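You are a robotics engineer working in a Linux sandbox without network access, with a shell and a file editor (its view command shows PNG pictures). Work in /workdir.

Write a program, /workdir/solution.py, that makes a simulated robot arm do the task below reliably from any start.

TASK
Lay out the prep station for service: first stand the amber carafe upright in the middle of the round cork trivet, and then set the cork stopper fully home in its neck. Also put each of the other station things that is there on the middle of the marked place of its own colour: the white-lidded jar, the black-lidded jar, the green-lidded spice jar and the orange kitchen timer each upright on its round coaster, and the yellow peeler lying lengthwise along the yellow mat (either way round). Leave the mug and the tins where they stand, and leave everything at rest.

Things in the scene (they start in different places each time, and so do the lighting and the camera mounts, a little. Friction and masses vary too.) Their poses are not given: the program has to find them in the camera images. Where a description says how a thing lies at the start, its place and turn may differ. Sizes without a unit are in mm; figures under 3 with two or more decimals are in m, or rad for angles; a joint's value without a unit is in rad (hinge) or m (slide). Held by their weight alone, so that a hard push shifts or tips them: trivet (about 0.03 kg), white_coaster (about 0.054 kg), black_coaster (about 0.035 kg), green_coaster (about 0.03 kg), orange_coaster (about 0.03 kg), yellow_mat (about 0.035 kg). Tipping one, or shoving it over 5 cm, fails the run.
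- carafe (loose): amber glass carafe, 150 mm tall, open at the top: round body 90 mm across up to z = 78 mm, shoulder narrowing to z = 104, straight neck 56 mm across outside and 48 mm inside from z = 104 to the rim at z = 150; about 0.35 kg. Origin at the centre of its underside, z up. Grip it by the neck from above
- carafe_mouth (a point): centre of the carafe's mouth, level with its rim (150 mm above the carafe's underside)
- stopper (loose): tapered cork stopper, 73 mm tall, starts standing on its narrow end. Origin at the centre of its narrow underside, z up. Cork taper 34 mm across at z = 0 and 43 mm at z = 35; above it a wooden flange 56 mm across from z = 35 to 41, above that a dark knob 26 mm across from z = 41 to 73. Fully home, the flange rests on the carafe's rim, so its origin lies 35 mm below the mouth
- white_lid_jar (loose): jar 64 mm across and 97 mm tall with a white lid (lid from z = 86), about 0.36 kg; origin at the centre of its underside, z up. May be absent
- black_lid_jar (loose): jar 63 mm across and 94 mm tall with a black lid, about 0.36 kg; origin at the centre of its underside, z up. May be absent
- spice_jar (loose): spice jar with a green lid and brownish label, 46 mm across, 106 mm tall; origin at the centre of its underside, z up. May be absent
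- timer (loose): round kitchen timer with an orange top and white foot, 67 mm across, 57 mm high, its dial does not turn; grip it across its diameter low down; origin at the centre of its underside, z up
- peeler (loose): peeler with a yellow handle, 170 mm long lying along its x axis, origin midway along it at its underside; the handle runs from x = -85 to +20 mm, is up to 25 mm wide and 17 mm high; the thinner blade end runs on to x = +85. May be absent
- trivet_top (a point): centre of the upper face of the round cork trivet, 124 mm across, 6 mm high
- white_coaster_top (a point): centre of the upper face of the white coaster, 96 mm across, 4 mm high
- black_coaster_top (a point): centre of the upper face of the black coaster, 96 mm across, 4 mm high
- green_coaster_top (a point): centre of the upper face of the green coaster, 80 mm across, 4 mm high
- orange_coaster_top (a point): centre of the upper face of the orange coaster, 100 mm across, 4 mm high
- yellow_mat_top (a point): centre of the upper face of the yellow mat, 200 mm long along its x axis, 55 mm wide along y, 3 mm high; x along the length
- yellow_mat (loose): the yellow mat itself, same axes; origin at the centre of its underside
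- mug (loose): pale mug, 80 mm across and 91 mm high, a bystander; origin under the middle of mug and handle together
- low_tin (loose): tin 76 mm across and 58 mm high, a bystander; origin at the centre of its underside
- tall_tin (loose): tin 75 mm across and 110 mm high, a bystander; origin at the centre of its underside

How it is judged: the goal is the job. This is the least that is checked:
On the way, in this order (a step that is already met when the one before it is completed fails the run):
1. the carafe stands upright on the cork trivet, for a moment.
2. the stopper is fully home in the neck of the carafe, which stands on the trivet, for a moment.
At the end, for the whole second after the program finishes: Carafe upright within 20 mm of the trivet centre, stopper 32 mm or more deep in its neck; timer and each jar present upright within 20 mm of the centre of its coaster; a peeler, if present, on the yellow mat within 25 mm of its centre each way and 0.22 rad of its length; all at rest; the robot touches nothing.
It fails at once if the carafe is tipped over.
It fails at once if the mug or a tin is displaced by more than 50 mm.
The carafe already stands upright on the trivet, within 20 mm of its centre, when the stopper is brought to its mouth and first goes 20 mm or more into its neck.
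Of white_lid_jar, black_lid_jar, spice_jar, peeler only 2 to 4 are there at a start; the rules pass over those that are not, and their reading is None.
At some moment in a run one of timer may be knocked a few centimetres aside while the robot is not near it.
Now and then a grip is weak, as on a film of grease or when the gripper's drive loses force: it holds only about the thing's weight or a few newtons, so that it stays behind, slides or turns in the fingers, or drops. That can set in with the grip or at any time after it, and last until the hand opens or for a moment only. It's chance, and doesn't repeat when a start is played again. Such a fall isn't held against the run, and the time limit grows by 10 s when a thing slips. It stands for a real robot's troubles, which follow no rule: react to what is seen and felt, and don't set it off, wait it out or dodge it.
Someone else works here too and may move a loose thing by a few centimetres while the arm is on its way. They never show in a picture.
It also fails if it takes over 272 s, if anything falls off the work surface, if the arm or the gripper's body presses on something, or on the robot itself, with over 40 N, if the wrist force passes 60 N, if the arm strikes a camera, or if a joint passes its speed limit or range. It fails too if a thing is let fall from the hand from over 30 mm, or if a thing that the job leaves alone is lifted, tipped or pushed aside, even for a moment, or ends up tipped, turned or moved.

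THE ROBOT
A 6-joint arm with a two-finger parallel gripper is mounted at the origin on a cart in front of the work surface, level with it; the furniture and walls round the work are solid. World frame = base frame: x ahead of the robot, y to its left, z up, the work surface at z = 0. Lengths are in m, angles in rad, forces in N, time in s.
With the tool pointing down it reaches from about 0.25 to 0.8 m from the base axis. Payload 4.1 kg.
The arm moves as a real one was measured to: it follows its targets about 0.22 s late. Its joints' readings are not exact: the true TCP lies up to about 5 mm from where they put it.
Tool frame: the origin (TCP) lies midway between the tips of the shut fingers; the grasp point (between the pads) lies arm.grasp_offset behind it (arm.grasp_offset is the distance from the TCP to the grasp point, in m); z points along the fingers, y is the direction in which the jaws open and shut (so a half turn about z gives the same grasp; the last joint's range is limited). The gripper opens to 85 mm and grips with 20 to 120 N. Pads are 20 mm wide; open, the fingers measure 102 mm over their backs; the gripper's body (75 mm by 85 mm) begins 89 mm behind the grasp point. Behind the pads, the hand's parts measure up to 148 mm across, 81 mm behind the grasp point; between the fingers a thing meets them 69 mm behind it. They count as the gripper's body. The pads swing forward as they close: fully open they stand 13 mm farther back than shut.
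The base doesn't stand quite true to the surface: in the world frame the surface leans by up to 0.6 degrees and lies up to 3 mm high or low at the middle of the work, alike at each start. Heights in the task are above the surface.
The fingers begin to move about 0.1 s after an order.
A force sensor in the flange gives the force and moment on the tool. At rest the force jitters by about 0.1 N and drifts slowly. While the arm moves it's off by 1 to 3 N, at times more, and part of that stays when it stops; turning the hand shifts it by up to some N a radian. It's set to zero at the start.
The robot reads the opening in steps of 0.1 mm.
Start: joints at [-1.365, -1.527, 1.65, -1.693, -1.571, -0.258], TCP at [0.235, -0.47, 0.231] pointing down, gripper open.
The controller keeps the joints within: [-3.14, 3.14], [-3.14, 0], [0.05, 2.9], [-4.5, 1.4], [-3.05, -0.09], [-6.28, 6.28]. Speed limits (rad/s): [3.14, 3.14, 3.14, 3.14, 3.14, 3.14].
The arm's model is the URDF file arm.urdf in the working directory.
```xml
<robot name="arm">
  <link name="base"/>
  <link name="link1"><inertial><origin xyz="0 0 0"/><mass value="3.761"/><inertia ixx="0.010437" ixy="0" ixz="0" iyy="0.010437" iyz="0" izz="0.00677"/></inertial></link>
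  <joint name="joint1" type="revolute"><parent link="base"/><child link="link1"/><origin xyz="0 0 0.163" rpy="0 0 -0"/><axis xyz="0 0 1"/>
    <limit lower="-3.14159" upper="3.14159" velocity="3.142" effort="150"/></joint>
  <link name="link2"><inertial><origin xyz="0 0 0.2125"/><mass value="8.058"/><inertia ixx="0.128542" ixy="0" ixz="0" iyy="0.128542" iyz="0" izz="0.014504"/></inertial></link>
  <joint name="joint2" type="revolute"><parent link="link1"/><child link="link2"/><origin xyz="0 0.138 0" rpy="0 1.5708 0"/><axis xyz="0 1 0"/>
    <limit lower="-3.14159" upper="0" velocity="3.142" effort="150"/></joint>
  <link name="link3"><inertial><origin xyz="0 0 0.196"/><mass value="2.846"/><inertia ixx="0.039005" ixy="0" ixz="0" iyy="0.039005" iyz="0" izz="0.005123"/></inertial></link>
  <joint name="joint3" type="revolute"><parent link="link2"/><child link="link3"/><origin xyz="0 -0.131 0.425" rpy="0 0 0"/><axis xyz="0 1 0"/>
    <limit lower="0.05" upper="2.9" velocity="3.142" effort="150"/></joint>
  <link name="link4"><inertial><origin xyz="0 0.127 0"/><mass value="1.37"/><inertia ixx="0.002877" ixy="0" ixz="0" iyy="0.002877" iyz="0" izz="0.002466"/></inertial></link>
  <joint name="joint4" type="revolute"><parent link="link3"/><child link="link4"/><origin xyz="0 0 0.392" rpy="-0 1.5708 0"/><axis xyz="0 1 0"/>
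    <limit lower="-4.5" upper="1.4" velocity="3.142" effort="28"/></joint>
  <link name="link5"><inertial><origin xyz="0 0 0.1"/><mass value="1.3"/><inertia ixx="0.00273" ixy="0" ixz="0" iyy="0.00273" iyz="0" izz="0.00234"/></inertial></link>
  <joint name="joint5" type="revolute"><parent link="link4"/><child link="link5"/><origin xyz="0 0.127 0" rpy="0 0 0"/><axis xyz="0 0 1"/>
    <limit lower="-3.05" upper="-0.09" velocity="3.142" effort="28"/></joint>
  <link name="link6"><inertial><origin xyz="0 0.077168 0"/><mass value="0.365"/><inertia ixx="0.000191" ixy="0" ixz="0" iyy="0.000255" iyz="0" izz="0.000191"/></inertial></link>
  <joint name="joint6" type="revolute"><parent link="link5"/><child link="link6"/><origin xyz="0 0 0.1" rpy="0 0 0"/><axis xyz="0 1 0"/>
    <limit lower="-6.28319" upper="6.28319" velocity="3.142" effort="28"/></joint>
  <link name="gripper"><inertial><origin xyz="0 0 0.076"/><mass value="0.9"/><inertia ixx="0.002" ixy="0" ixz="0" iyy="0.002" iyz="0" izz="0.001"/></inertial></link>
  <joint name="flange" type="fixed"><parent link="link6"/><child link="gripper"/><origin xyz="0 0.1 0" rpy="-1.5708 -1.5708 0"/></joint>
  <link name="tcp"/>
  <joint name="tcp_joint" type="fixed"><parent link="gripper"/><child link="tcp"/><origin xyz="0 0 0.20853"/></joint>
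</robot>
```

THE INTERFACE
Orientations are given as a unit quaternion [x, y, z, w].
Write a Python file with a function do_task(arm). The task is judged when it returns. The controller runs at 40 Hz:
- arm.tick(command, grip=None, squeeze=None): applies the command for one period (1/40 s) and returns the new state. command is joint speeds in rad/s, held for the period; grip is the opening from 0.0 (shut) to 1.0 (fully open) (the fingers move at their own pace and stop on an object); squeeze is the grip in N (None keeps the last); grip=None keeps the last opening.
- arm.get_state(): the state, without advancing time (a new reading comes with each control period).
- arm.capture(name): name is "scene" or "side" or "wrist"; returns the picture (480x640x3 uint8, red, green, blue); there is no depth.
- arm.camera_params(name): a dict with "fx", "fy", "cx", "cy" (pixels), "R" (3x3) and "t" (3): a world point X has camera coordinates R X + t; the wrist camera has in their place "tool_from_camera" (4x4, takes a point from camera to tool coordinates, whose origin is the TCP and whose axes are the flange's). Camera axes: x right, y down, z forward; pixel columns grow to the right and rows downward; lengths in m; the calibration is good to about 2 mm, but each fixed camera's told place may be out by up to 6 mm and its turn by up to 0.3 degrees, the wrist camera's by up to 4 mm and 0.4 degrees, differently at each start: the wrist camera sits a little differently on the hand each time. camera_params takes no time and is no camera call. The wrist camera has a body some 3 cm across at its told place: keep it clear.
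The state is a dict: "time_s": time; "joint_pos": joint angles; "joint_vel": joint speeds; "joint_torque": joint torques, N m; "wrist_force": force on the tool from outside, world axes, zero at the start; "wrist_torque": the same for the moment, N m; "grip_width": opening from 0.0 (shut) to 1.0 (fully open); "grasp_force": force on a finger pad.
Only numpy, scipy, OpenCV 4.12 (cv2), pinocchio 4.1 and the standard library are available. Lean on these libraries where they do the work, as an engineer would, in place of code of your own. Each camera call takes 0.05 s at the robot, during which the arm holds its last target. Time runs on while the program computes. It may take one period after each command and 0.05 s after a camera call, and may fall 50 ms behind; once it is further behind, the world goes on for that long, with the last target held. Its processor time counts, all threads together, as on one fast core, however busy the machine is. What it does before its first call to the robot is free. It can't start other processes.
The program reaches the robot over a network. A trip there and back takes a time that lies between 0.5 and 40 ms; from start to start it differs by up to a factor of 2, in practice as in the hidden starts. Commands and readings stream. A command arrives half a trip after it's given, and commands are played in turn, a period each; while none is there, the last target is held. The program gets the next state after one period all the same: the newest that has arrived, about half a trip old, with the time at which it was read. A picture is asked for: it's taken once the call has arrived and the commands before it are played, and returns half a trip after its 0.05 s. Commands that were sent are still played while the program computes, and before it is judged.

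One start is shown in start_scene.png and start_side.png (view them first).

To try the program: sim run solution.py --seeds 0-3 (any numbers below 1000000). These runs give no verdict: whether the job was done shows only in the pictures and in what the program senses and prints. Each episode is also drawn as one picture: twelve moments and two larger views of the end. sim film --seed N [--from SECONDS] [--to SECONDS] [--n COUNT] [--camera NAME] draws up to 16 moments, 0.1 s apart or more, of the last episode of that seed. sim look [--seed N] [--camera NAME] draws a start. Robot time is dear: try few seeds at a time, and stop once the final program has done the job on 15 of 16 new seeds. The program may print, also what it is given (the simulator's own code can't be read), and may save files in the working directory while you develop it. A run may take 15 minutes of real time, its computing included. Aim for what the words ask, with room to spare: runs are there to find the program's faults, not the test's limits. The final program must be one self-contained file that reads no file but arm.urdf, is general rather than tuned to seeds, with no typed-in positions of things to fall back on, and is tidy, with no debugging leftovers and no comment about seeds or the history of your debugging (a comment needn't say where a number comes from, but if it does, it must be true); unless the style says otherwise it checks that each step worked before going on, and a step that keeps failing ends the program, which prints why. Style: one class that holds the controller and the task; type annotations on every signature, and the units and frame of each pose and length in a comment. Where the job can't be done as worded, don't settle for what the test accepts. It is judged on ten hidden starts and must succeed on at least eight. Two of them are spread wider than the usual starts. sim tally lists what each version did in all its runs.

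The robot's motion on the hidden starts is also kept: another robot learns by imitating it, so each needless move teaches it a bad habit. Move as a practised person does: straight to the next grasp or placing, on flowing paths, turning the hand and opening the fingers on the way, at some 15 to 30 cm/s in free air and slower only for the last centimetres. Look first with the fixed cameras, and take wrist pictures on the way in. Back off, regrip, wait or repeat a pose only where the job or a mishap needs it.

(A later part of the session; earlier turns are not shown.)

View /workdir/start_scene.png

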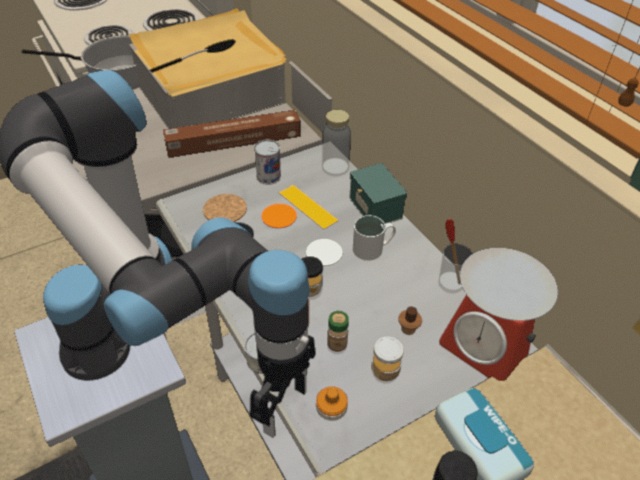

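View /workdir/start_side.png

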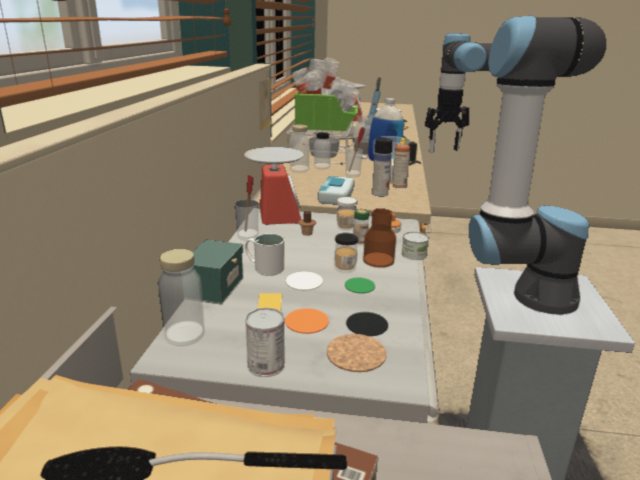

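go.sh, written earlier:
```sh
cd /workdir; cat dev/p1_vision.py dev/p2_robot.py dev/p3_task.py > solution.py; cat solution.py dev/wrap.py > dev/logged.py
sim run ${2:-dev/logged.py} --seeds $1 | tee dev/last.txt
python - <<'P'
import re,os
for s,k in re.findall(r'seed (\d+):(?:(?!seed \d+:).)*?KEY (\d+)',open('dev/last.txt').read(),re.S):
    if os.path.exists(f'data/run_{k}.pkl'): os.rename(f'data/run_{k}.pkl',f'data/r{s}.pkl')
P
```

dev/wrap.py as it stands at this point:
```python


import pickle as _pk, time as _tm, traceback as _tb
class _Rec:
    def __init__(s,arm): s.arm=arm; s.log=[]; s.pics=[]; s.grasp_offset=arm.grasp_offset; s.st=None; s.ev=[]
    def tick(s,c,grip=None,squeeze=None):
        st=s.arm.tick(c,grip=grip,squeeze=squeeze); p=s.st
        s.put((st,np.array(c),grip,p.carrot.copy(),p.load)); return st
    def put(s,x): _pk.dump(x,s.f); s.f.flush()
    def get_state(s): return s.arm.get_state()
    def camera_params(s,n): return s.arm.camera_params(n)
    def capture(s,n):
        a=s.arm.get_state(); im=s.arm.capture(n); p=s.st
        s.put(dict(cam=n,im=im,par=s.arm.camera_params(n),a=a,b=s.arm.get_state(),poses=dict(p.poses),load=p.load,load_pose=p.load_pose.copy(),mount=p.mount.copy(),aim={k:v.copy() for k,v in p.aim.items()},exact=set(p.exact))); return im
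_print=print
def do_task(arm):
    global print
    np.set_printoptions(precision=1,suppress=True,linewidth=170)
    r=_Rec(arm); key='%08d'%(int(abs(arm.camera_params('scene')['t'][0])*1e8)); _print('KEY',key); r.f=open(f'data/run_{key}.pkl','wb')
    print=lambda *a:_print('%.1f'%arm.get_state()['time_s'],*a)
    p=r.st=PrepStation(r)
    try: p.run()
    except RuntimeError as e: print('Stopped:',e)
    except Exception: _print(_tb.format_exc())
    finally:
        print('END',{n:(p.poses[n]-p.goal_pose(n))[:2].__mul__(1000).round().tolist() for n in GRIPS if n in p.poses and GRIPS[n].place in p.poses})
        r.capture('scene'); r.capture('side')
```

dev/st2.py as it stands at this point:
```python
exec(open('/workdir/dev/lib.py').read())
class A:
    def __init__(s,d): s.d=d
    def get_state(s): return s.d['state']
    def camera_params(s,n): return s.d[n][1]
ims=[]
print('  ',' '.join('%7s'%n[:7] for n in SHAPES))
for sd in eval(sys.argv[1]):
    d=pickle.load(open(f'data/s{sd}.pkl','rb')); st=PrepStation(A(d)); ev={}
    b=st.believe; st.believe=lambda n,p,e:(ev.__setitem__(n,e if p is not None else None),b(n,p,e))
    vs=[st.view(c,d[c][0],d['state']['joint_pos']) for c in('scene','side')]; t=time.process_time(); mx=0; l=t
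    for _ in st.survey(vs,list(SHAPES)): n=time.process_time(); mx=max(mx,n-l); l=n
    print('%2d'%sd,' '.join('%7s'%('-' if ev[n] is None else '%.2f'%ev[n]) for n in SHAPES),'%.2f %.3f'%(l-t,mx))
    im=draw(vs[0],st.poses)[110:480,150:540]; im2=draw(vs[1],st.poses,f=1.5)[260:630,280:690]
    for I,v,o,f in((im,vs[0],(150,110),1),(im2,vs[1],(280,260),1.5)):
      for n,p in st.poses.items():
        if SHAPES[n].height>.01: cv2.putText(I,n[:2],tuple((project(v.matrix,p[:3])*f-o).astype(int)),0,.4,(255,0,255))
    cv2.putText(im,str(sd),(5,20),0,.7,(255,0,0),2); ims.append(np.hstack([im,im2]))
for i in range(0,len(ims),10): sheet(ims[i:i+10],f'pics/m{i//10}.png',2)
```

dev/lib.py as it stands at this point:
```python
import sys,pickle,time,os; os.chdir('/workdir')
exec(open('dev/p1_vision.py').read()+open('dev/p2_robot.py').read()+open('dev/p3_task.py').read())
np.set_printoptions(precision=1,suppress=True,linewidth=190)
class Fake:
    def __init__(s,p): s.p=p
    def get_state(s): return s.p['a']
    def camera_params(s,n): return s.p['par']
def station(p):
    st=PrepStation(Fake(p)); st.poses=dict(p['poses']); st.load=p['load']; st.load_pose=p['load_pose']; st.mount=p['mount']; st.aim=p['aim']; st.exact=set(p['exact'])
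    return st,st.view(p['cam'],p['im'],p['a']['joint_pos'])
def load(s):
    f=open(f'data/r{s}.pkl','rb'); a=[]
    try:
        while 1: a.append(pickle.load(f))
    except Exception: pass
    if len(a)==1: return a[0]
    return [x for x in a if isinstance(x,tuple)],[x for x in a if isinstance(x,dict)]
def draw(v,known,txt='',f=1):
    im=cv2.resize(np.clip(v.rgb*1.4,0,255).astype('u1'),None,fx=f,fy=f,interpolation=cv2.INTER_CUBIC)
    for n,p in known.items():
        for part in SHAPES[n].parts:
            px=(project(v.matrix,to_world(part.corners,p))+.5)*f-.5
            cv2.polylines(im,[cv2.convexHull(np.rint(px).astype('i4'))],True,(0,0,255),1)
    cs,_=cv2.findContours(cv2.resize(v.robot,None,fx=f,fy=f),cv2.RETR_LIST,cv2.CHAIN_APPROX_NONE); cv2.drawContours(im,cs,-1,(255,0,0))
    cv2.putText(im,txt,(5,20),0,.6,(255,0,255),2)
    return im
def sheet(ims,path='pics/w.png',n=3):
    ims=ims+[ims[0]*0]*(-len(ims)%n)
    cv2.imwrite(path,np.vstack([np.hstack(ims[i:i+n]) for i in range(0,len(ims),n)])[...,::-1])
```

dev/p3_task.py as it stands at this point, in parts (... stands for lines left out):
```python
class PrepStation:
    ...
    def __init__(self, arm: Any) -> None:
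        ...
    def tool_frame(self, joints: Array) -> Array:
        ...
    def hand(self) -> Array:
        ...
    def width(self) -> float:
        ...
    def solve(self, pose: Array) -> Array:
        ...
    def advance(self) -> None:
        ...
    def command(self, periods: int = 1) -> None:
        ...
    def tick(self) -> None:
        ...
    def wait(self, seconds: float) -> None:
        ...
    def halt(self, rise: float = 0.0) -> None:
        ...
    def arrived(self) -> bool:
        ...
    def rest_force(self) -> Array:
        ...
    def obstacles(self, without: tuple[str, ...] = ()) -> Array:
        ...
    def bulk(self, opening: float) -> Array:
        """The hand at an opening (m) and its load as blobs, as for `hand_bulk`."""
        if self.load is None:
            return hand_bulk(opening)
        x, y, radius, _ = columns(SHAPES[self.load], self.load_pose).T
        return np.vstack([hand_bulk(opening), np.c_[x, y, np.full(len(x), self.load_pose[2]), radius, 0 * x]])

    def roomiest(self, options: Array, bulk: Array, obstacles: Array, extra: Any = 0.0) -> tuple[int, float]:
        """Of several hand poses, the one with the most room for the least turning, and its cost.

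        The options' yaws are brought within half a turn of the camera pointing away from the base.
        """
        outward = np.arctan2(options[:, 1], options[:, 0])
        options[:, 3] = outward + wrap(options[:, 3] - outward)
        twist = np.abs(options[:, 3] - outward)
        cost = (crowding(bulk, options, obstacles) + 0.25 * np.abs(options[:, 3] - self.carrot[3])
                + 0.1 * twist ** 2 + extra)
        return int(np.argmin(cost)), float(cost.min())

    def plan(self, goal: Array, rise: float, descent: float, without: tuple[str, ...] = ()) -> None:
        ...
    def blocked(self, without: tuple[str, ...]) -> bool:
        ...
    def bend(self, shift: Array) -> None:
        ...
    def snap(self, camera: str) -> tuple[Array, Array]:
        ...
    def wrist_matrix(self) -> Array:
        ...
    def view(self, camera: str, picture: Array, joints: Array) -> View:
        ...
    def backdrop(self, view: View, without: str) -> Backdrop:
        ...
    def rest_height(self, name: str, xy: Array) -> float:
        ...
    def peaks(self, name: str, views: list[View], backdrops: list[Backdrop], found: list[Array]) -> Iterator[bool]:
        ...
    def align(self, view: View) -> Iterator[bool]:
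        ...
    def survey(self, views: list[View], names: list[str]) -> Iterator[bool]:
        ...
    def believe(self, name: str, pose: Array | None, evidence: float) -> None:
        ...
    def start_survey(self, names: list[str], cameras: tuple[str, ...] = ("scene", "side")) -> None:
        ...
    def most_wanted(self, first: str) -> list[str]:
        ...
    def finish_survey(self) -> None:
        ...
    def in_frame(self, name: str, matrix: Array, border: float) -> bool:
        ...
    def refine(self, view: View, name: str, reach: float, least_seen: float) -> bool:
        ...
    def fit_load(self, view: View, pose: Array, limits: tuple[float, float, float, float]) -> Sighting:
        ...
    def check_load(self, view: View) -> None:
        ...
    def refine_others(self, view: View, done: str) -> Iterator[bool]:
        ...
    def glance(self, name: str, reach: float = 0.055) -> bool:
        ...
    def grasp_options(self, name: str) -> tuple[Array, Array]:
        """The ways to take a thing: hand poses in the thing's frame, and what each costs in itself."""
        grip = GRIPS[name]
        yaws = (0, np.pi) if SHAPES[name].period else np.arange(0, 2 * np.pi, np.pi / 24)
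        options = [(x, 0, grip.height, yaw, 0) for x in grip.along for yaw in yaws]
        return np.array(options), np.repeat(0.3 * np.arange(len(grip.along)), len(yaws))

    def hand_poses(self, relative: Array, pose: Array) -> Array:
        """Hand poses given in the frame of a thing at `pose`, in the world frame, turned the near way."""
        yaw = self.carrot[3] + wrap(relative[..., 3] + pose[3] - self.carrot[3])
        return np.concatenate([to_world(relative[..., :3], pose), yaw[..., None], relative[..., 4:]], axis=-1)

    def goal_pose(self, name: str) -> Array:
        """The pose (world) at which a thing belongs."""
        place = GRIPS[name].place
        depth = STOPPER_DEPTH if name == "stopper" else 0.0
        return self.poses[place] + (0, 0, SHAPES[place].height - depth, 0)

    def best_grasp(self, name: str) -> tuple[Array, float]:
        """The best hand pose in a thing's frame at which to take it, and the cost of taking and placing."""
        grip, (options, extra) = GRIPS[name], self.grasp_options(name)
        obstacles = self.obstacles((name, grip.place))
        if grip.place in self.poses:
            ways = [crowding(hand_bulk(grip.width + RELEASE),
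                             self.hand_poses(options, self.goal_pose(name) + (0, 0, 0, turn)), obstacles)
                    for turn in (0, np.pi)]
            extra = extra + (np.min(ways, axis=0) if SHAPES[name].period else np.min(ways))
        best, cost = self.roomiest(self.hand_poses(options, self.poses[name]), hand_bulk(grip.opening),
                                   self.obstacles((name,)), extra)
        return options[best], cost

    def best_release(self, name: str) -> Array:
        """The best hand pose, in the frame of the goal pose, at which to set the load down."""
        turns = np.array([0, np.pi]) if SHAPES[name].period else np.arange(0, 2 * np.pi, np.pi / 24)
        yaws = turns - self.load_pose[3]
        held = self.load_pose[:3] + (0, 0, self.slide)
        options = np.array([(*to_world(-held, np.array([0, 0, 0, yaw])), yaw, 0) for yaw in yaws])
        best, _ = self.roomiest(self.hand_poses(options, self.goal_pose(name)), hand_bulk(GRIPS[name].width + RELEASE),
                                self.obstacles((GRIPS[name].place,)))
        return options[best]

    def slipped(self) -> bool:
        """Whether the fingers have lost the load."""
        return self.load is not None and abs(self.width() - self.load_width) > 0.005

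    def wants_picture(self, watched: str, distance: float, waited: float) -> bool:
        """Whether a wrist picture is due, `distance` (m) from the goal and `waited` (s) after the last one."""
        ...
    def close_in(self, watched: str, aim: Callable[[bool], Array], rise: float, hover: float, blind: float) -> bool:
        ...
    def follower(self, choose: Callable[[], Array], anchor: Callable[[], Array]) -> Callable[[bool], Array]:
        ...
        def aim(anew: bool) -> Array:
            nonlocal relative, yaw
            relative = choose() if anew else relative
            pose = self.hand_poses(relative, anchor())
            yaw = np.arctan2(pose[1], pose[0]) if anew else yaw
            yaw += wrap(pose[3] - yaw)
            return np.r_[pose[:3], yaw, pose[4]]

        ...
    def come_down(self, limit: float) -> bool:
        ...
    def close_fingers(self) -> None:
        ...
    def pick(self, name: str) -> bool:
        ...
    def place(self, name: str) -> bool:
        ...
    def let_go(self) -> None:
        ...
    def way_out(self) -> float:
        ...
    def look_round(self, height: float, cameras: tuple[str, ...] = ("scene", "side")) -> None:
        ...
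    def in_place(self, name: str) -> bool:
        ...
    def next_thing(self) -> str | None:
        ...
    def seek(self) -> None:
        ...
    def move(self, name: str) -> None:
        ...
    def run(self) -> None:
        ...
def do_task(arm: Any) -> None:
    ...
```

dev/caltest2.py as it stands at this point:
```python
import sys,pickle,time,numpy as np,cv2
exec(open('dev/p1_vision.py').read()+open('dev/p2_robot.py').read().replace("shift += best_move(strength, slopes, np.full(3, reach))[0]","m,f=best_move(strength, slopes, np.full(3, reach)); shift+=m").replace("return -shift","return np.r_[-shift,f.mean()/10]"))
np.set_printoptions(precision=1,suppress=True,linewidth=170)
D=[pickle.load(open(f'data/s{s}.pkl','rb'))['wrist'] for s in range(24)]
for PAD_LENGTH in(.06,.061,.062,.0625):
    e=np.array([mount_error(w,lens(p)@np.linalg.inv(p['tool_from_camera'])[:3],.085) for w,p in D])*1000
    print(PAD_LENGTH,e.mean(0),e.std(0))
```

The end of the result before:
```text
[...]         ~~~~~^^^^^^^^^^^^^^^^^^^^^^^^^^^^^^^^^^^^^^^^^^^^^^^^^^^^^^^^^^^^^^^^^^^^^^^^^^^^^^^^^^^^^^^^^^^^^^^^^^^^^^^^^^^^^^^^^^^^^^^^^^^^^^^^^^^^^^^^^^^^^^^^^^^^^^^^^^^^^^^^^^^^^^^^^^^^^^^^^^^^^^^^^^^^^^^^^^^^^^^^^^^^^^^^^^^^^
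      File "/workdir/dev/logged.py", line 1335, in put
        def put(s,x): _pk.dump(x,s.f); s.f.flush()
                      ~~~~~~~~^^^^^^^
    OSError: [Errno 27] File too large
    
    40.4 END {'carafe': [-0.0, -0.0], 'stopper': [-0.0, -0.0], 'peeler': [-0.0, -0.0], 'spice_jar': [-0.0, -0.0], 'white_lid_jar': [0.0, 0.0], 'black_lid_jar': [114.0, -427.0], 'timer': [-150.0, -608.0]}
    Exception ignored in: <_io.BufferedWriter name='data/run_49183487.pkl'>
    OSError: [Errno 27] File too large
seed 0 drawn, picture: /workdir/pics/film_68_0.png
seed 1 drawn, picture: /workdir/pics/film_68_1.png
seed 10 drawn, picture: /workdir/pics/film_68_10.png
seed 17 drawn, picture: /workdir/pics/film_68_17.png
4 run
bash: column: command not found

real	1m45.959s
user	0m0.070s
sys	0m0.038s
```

```bash
cd /workdir; python - <<'E'
s=open('dev/wrap.py').read()
s=s.replace("dict(cam=n,im=im,","dict(cam=n,im=cv2.imencode('.jpg',im,[cv2.IMWRITE_JPEG_QUALITY,98,cv2.IMWRITE_JPEG_SAMPLING_FACTOR,cv2.IMWRITE_JPEG_SAMPLING_FACTOR_444])[1],")
open('dev/wrap.py','w').write(s)
s=open('dev/lib.py').read()
s=s.replace("    if len(a)==1: return a[0]\n","    for x in a:\n        if isinstance(x,dict) and x['im'].ndim<3: x['im']=cv2.imdecode(x['im'],1)\n")
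open('dev/lib.py','w').write(s)
E
cat > dev/plot.py <<'E'
exec(open('/workdir/dev/lib.py').read())
rows=[]
for sd in sys.argv[1:]:
    log,pics=load(sd); st,_=station(pics[0]); H=[]
    for l in log: st.state=l[0]; st.carrot=l[3]; H.append(st.hand())
    H=np.array(H); t=np.array([l[0]['time_s'] for l in log]); ld=np.array([l[4] is not None for l in log])
    v=np.linalg.norm(np.gradient(H[:,:3],t,axis=0),axis=1); im=np.full((400,1900,3),255,'u1'); X=t*1400/t[-1]
    for k in range(0,4): cv2.line(im,(0,390-k*100),(1400,390-k*100),(220,220,220))
    for k in range(0,int(t[-1]),5): cv2.putText(im,str(k),(int(k*1400/t[-1]),399),0,.4,(0,0,0))
    for y,c in((v*1000,(255,0,0)),(H[:,2]*1000,(0,0,255)),(H[:,3]*40+300,(0,150,0)),(np.array([l[0]['grip_width']*30 for l in log]),(0,0,0))): cv2.polylines(im,[np.c_[X,390-y].astype('i4')],False,c,1,cv2.LINE_AA)
    P=lambda p:(int(1650-p[1]*500),int(400-(p[0]-.2)*500))
    for n,p in pics[6]['poses'].items():
        for x,y,r,z in columns(SHAPES[n],p): cv2.circle(im,P((x,y)),int(r*500),(120,120,120) if z>.012 else (210,210,210))
    for a,b,l in zip(H,H[1:],ld): cv2.line(im,P(a),P(b),(255,0,0) if l else (0,0,255))
    rows.append(im)
cv2.imwrite('pics/p.png',np.vstack(rows)[...,::-1])
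E
python dev/plot.py 0 10 17; python dev/st2.py 'range(48)' | awk '{printf "%s: %s %s | %s %s %s %s\n",$1,$3,$5,$12,$13,$14,$16}' | grep -E ' 0\.[0-4]| - .*\|'
```

View /workdir/pics/p.png

```text
10: 0.72 - | 1.05 0.69 1.66 0.58
13: 1.04 1.33 | 0.95 0.82 - 0.42
17: 2.15 1.21 | 1.92 1.65 1.77 0.38
25: - 0.97 | 1.80 1.56 0.92 0.77
39: 1.06 1.58 | 1.73 1.68 1.78 0.42
```

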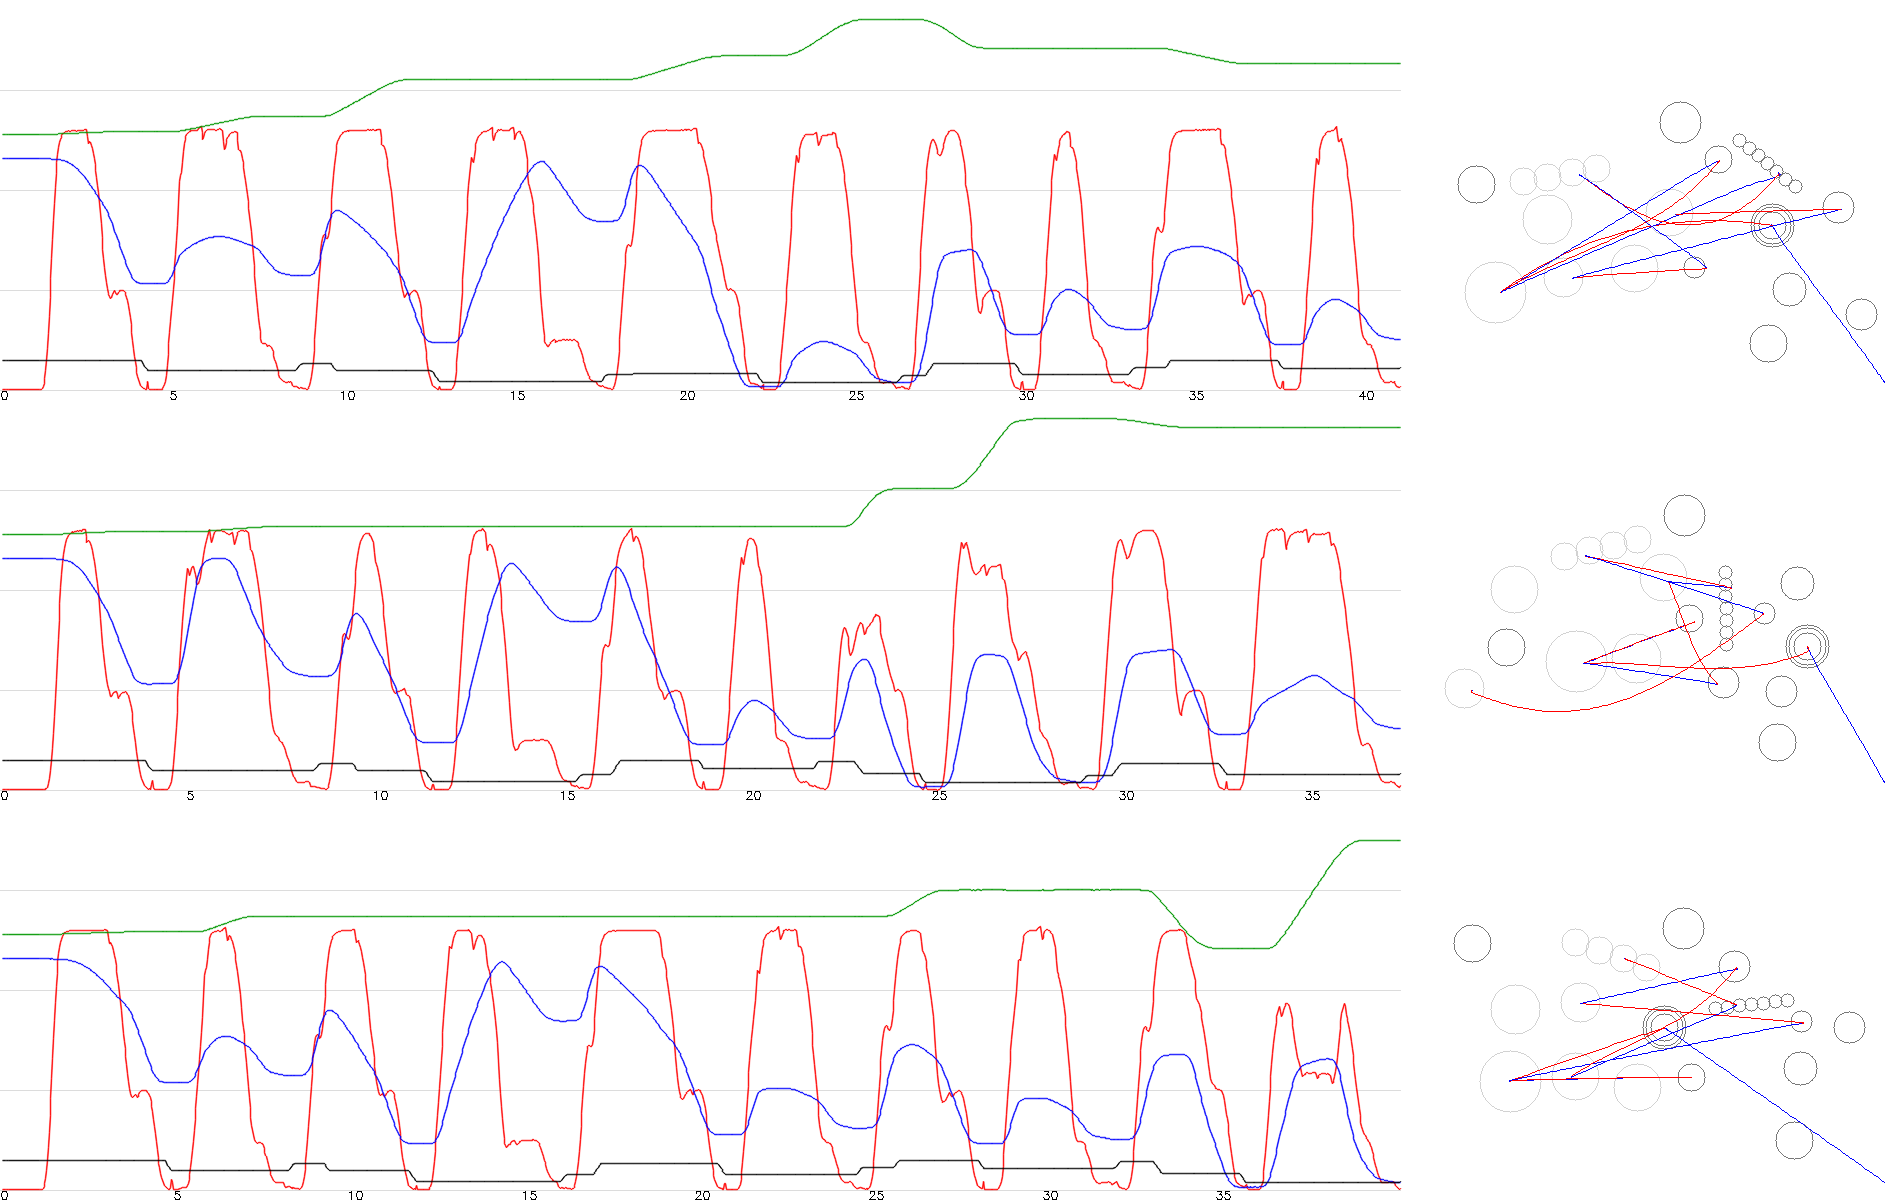

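```bash
cd /workdir; cat > dev/sel.py <<'E'
exec(open('/workdir/dev/lib.py').read())
ims=[]
for a in sys.argv[1:]:
    sd,t0,t1=a.split(':'); log,pics=load(sd)
    for i,p in enumerate(pics):
        if float(t0)<=p['a']['time_s']<=float(t1) and p['cam']=='wrist':
            st,v=station(p); k=dict(st.poses)
            if st.load: h=st.hand(); k[st.load]=np.r_[to_world(st.load_pose[:3],h),h[3]+st.load_pose[3]]
            ims.append(draw(v,k,'%s t=%.2f'%(sd,p['a']['time_s'])))
sheet(ims[:12])
E
python dev/sel.py 10:16.9:19.9 10:21.5:22.2 17:35.3:37.3 0:22:23.2
```

View /workdir/pics/w.png

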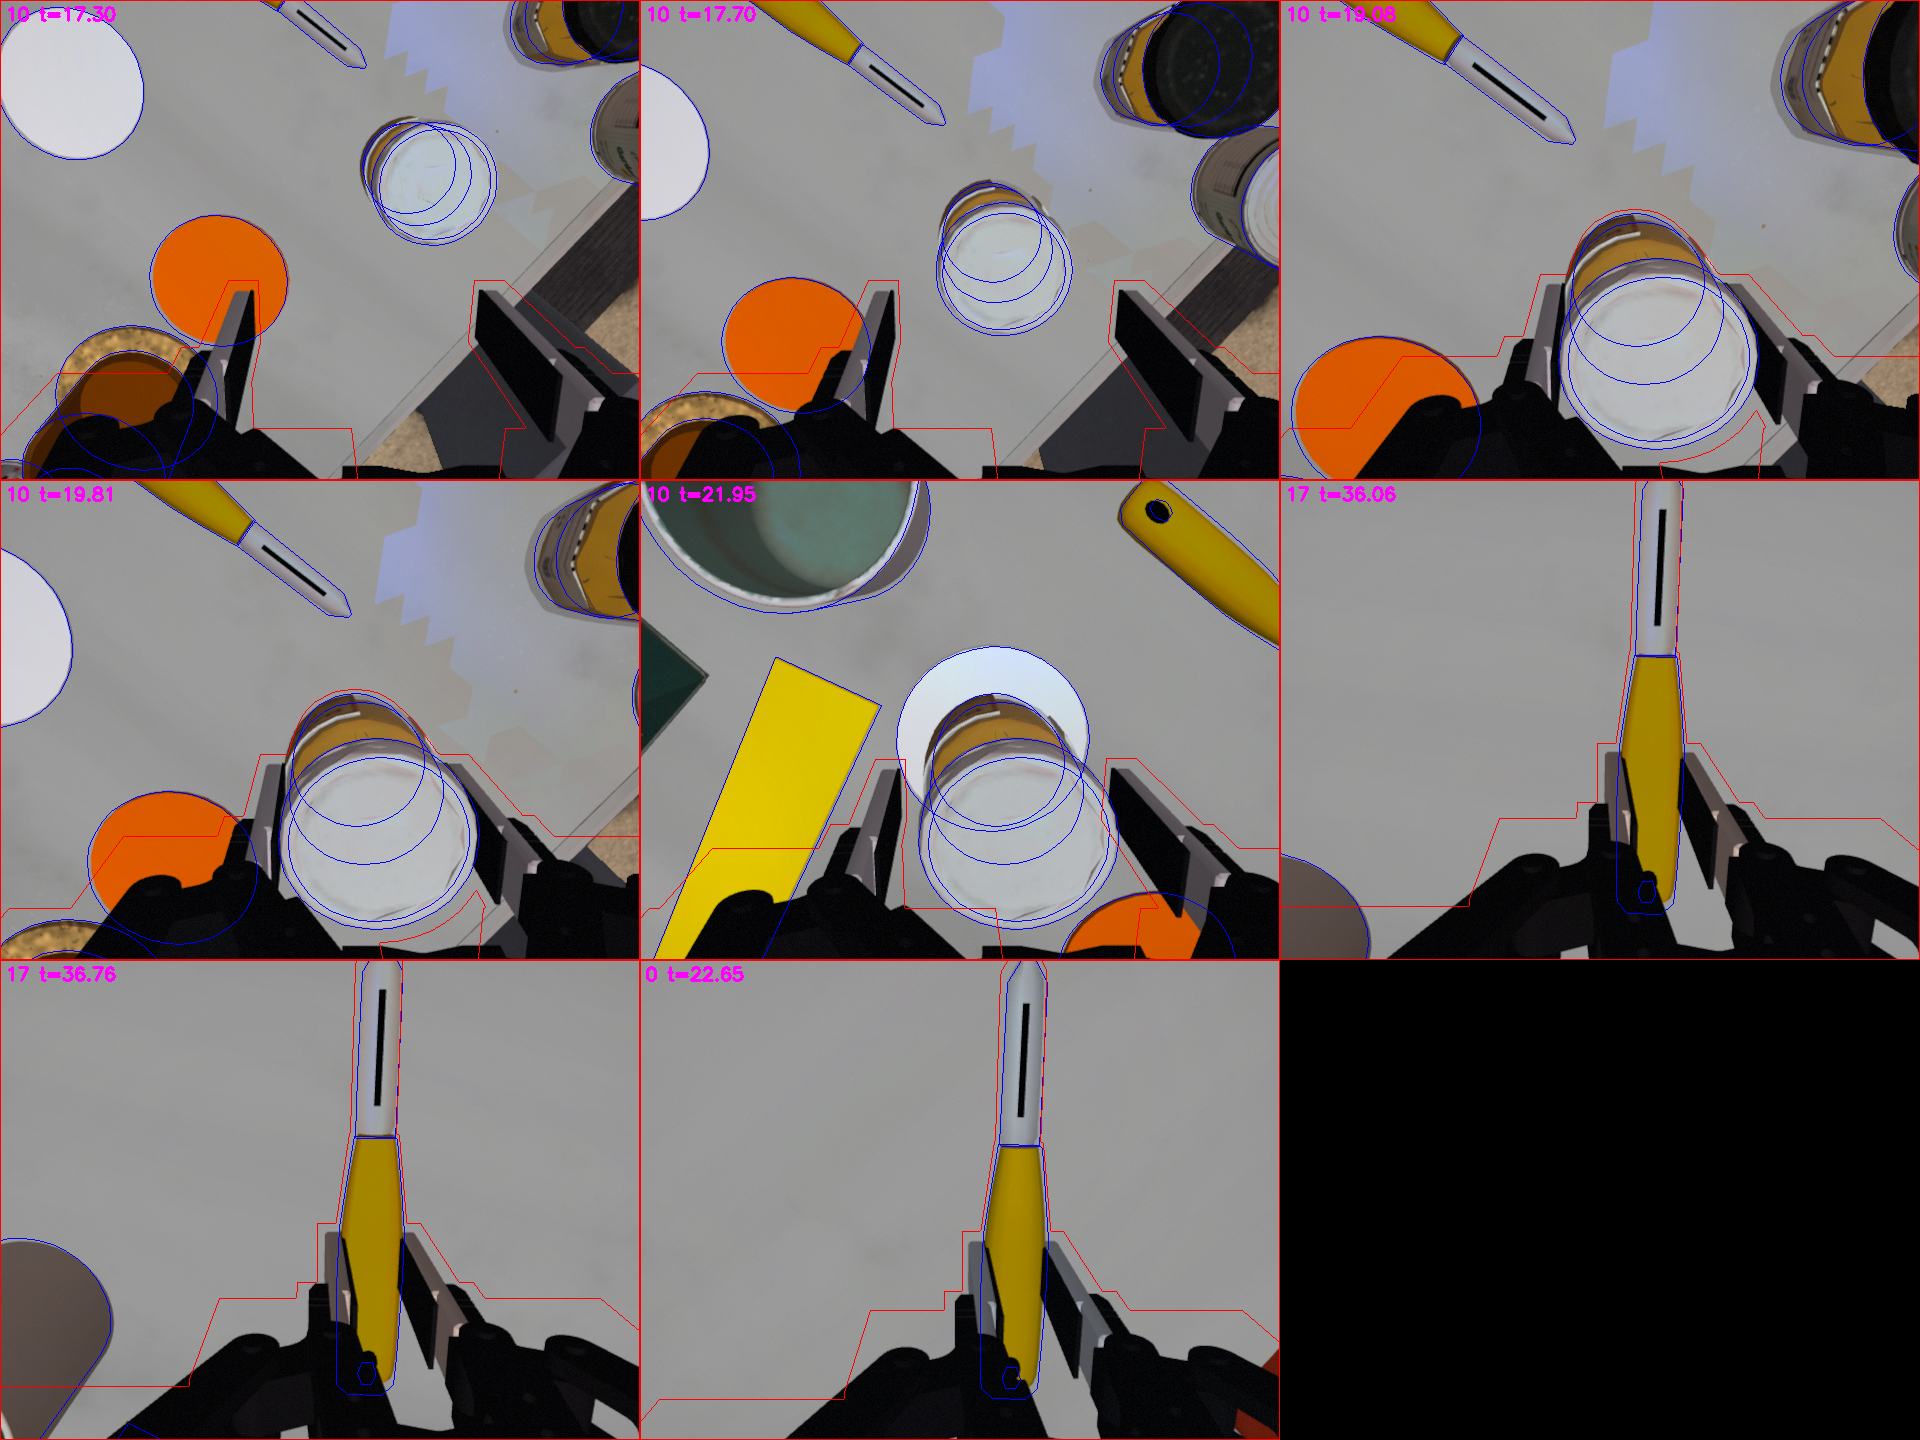

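```bash
cd /workdir; python - <<'E'
s=open('dev/p3_task.py').read()
def rep(a,b):
    global s
    assert a in s,a
    s=s.replace(a,b)
a=s.index("    def roomiest"); b=s.index("    def plan(")
s=s[:a]+s[b:]
a=s.index("    def hand_poses"); b=s.index("    def goal_pose")
s=s[:a]+s[b:]
s=s.replace("self.hand_poses(","hand_poses(")
a=s.index("    def best_grasp"); b=s.index("    def best_release")
s=s[:a]+'''    def best_grasp(self, name: str) -> tuple[Array, float]:
        """The best hand pose in a thing's frame at which to take it, and the cost of taking and placing."""
        grip, (options, cost) = GRIPS[name], self.grasp_options(name)
        poses = hand_poses(options, self.poses[name])
        cost += crowding(hand_bulk(grip.opening), poses, self.obstacles((name,))) + turning(poses, self.carrot[3])
        if grip.place in self.poses:
            ends = [hand_poses(options, self.goal_pose(name) + (0, 0, 0, turn)) for turn in (0, np.pi)]
            bulk, obstacles = hand_bulk(grip.width + RELEASE), self.obstacles((name, grip.place))
            if SHAPES[name].period:
                cost += np.min([crowding(bulk, end, obstacles) + turning(end, poses[:, 3]) for end in ends], axis=0)
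            else:
                cost += crowding(bulk, ends[0], obstacles).min()
        return options[np.argmin(cost)], float(cost.min())

'''+s[b:]
a=s.index("        best, _ = self.roomiest"); b=s.index("    def slipped")
s=s[:a]+'''        poses, grip = hand_poses(options, self.goal_pose(name)), GRIPS[name]
        cost = crowding(hand_bulk(grip.width + RELEASE), poses, self.obstacles((grip.place,)))
        return options[np.argmin(cost + turning(poses, self.carrot[3]))]

'''+s[b:]
rep("yaw = np.arctan2(pose[1], pose[0]) if anew else yaw\n            yaw += wrap(pose[3] - yaw)","yaw = pose[3] if anew else yaw + wrap(pose[3] - yaw)")
open('dev/p3_task.py','w').write(s)
s=open('dev/p2_robot.py').read()
rep("def arch(",'''def hand_poses(relative: Array, pose: Array) -> Array:
    """Hand poses given in the frame of a thing at `pose`, in the world frame.

    Their yaws are within half a turn of the one that points the camera's side away from the base.
    """
    outward = np.arctan2(pose[1], pose[0])
    yaw = outward + wrap(relative[..., 3:4] + pose[3] - outward)
    return np.concatenate([to_world(relative[..., :3], pose), yaw, relative[..., 4:]], axis=-1)


def turning(poses: Array, yaw: Any) -> Array:
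    """For each hand pose, the cost of turning to it from a yaw (rad) and of how far it twists the wrist."""
    return 0.25 * np.abs(poses[:, 3] - yaw) + 0.1 * (poses[:, 3] - np.arctan2(poses[:, 1], poses[:, 0])) ** 2


def arch(''')
open('dev/p2_robot.py','w').write(s)
E
cat > dev/brief.sh <<'E'
grep -vE 'KEY|drawn| off |touch|^    [0-9.]+ [a-z_]+$|printed:' dev/last.txt | sed 's/(forces smoothed.*limit)//'
E
time bash dev/go.sh 24-31 > /dev/null; bash dev/brief.sh
```

```text
seed 24: ran (61.32 s, 0.9 s of it while the program computed)
  peaks : {'wrist_N': 14.95, 'joint_speed': 0.26}; upsets: ['carafe was moved 35 mm at 2.4 s', 'timer knocked at 43.3 s']
    59.9 Everything is in its place.
    59.9 END {'carafe': [0.0, 0.0], 'stopper': [0.0, 0.0], 'peeler': [0.0, 0.0], 'spice_jar': [-0.0, -0.0], 'white_lid_jar': [-0.0, 0.0], 'black_lid_jar': [-0.0, 0.0], 'timer': [-0.0, -0.0]}
seed 25: ran (63.1 s, 0.97 s of it while the program computed)
  peaks : {'wrist_N': 17.83, 'joint_speed': 0.4}
    61.7 Everything is in its place.
    61.7 END {'carafe': [0.0, 0.0], 'stopper': [-1.0, 0.0], 'peeler': [-1.0, 1.0], 'spice_jar': [0.0, -0.0], 'white_lid_jar': [-0.0, 0.0], 'black_lid_jar': [-0.0, 1.0], 'timer': [-0.0, 0.0]}
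seed 26: ran (55.98 s, 0.91 s of it while the program computed)
  peaks : {'wrist_N': 9.6, 'joint_speed': 0.37}; upsets: ['timer knocked at 16.2 s']
    19.6 white_lid_jar: slid 7 mm in the fingers
    20.3 white_lid_jar: slid 23 mm in the fingers
    54.6 Everything is in its place.
    54.6 END {'carafe': [1.0, -0.0], 'stopper': [0.0, -0.0], 'peeler': [3.0, 0.0], 'white_lid_jar': [1.0, -1.0], 'black_lid_jar': [-0.0, -0.0], 'timer': [-0.0, -0.0]}
seed 27: ran (53.52 s, 0.88 s of it while the program computed)
  peaks : {'wrist_N': 8.69, 'joint_speed': 0.22}; upsets: ['carafe was moved 32 mm at 2.5 s']
    40.7 white_lid_jar: not where it was expected
    52.1 Everything is in its place.
    52.1 END {'carafe': [-0.0, 0.0], 'stopper': [-1.0, 0.0], 'peeler': [0.0, 0.0], 'white_lid_jar': [-5.0, -1.0], 'black_lid_jar': [-0.0, -0.0], 'timer': [-0.0, -0.0]}
seed 28: ran (74.08 s, 0.82 s of it while the program computed)
  peaks : {'wrist_N': 28.11, 'joint_speed': 0.36}; upsets: ['timer knocked at 46.1 s']
    5.0 carafe: slid 44 mm in the fingers
    5.0 carafe: slipped out of the fingers
    42.8 peeler: the fingers met something on the way in
    47.4 peeler: the fingers met something on the way in
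    61.2 peeler: the fingers met something on the way in
    72.7 Everything is in its place.
    72.7 END {'carafe': [-0.0, 1.0], 'stopper': [-0.0, 0.0], 'peeler': [-1.0, 0.0], 'black_lid_jar': [0.0, -0.0], 'timer': [2.0, -0.0]}
seed 29: ran (64.87 s, 0.93 s of it while the program computed)
  peaks : {'wrist_N': 16.78, 'joint_speed': 0.45}; upsets: ['timer knocked at 50.3 s']
    60.9 white_lid_jar: not where it was expected
    63.5 Everything is in its place.
    63.5 END {'carafe': [0.0, 0.0], 'stopper': [-1.0, 0.0], 'peeler': [0.0, 0.0], 'spice_jar': [1.0, 0.0], 'white_lid_jar': [-2.0, 1.0], 'black_lid_jar': [0.0, 0.0], 'timer': [-0.0, -0.0]}
seed 30: ran (67.68 s, 0.87 s of it while the program computed)
  peaks : {'wrist_N': 11.97, 'joint_speed': 0.54}
    4.7 carafe: slid 6 mm in the fingers
    16.7 stopper: slid 5 mm in the fingers
    52.2 timer: slipped out of the fingers
    66.3 Everything is in its place.
    66.3 END {'carafe': [-0.0, -0.0], 'stopper': [-0.0, 0.0], 'peeler': [1.0, -0.0], 'spice_jar': [1.0, 0.0], 'white_lid_jar': [0.0, 0.0], 'black_lid_jar': [0.0, 0.0], 'timer': [-0.0, 0.0]}
seed 31: ran (72.25 s, 0.93 s of it while the program computed)
  peaks : {'wrist_N': 14.47, 'joint_speed': 0.29}; upsets: ['carafe was moved 18 mm at 2.0 s', 'timer knocked at 36.6 s']
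    61.1 white_lid_jar: not where it was expected
    64.5 white_lid_jar: not where it was expected
    67.9 white_lid_jar: not where it was expected
    70.8 Everything is in its place.
    70.8 END {'carafe': [0.0, 0.0], 'stopper': [-0.0, 0.0], 'peeler': [1.0, 0.0], 'spice_jar': [-0.0, 1.0], 'white_lid_jar': [5.0, 1.0], 'black_lid_jar': [-0.0, 0.0], 'timer': [0.0, -0.0]}
8 run

real	6m37.857s
user	0m0.074s
sys	0m0.021s
```

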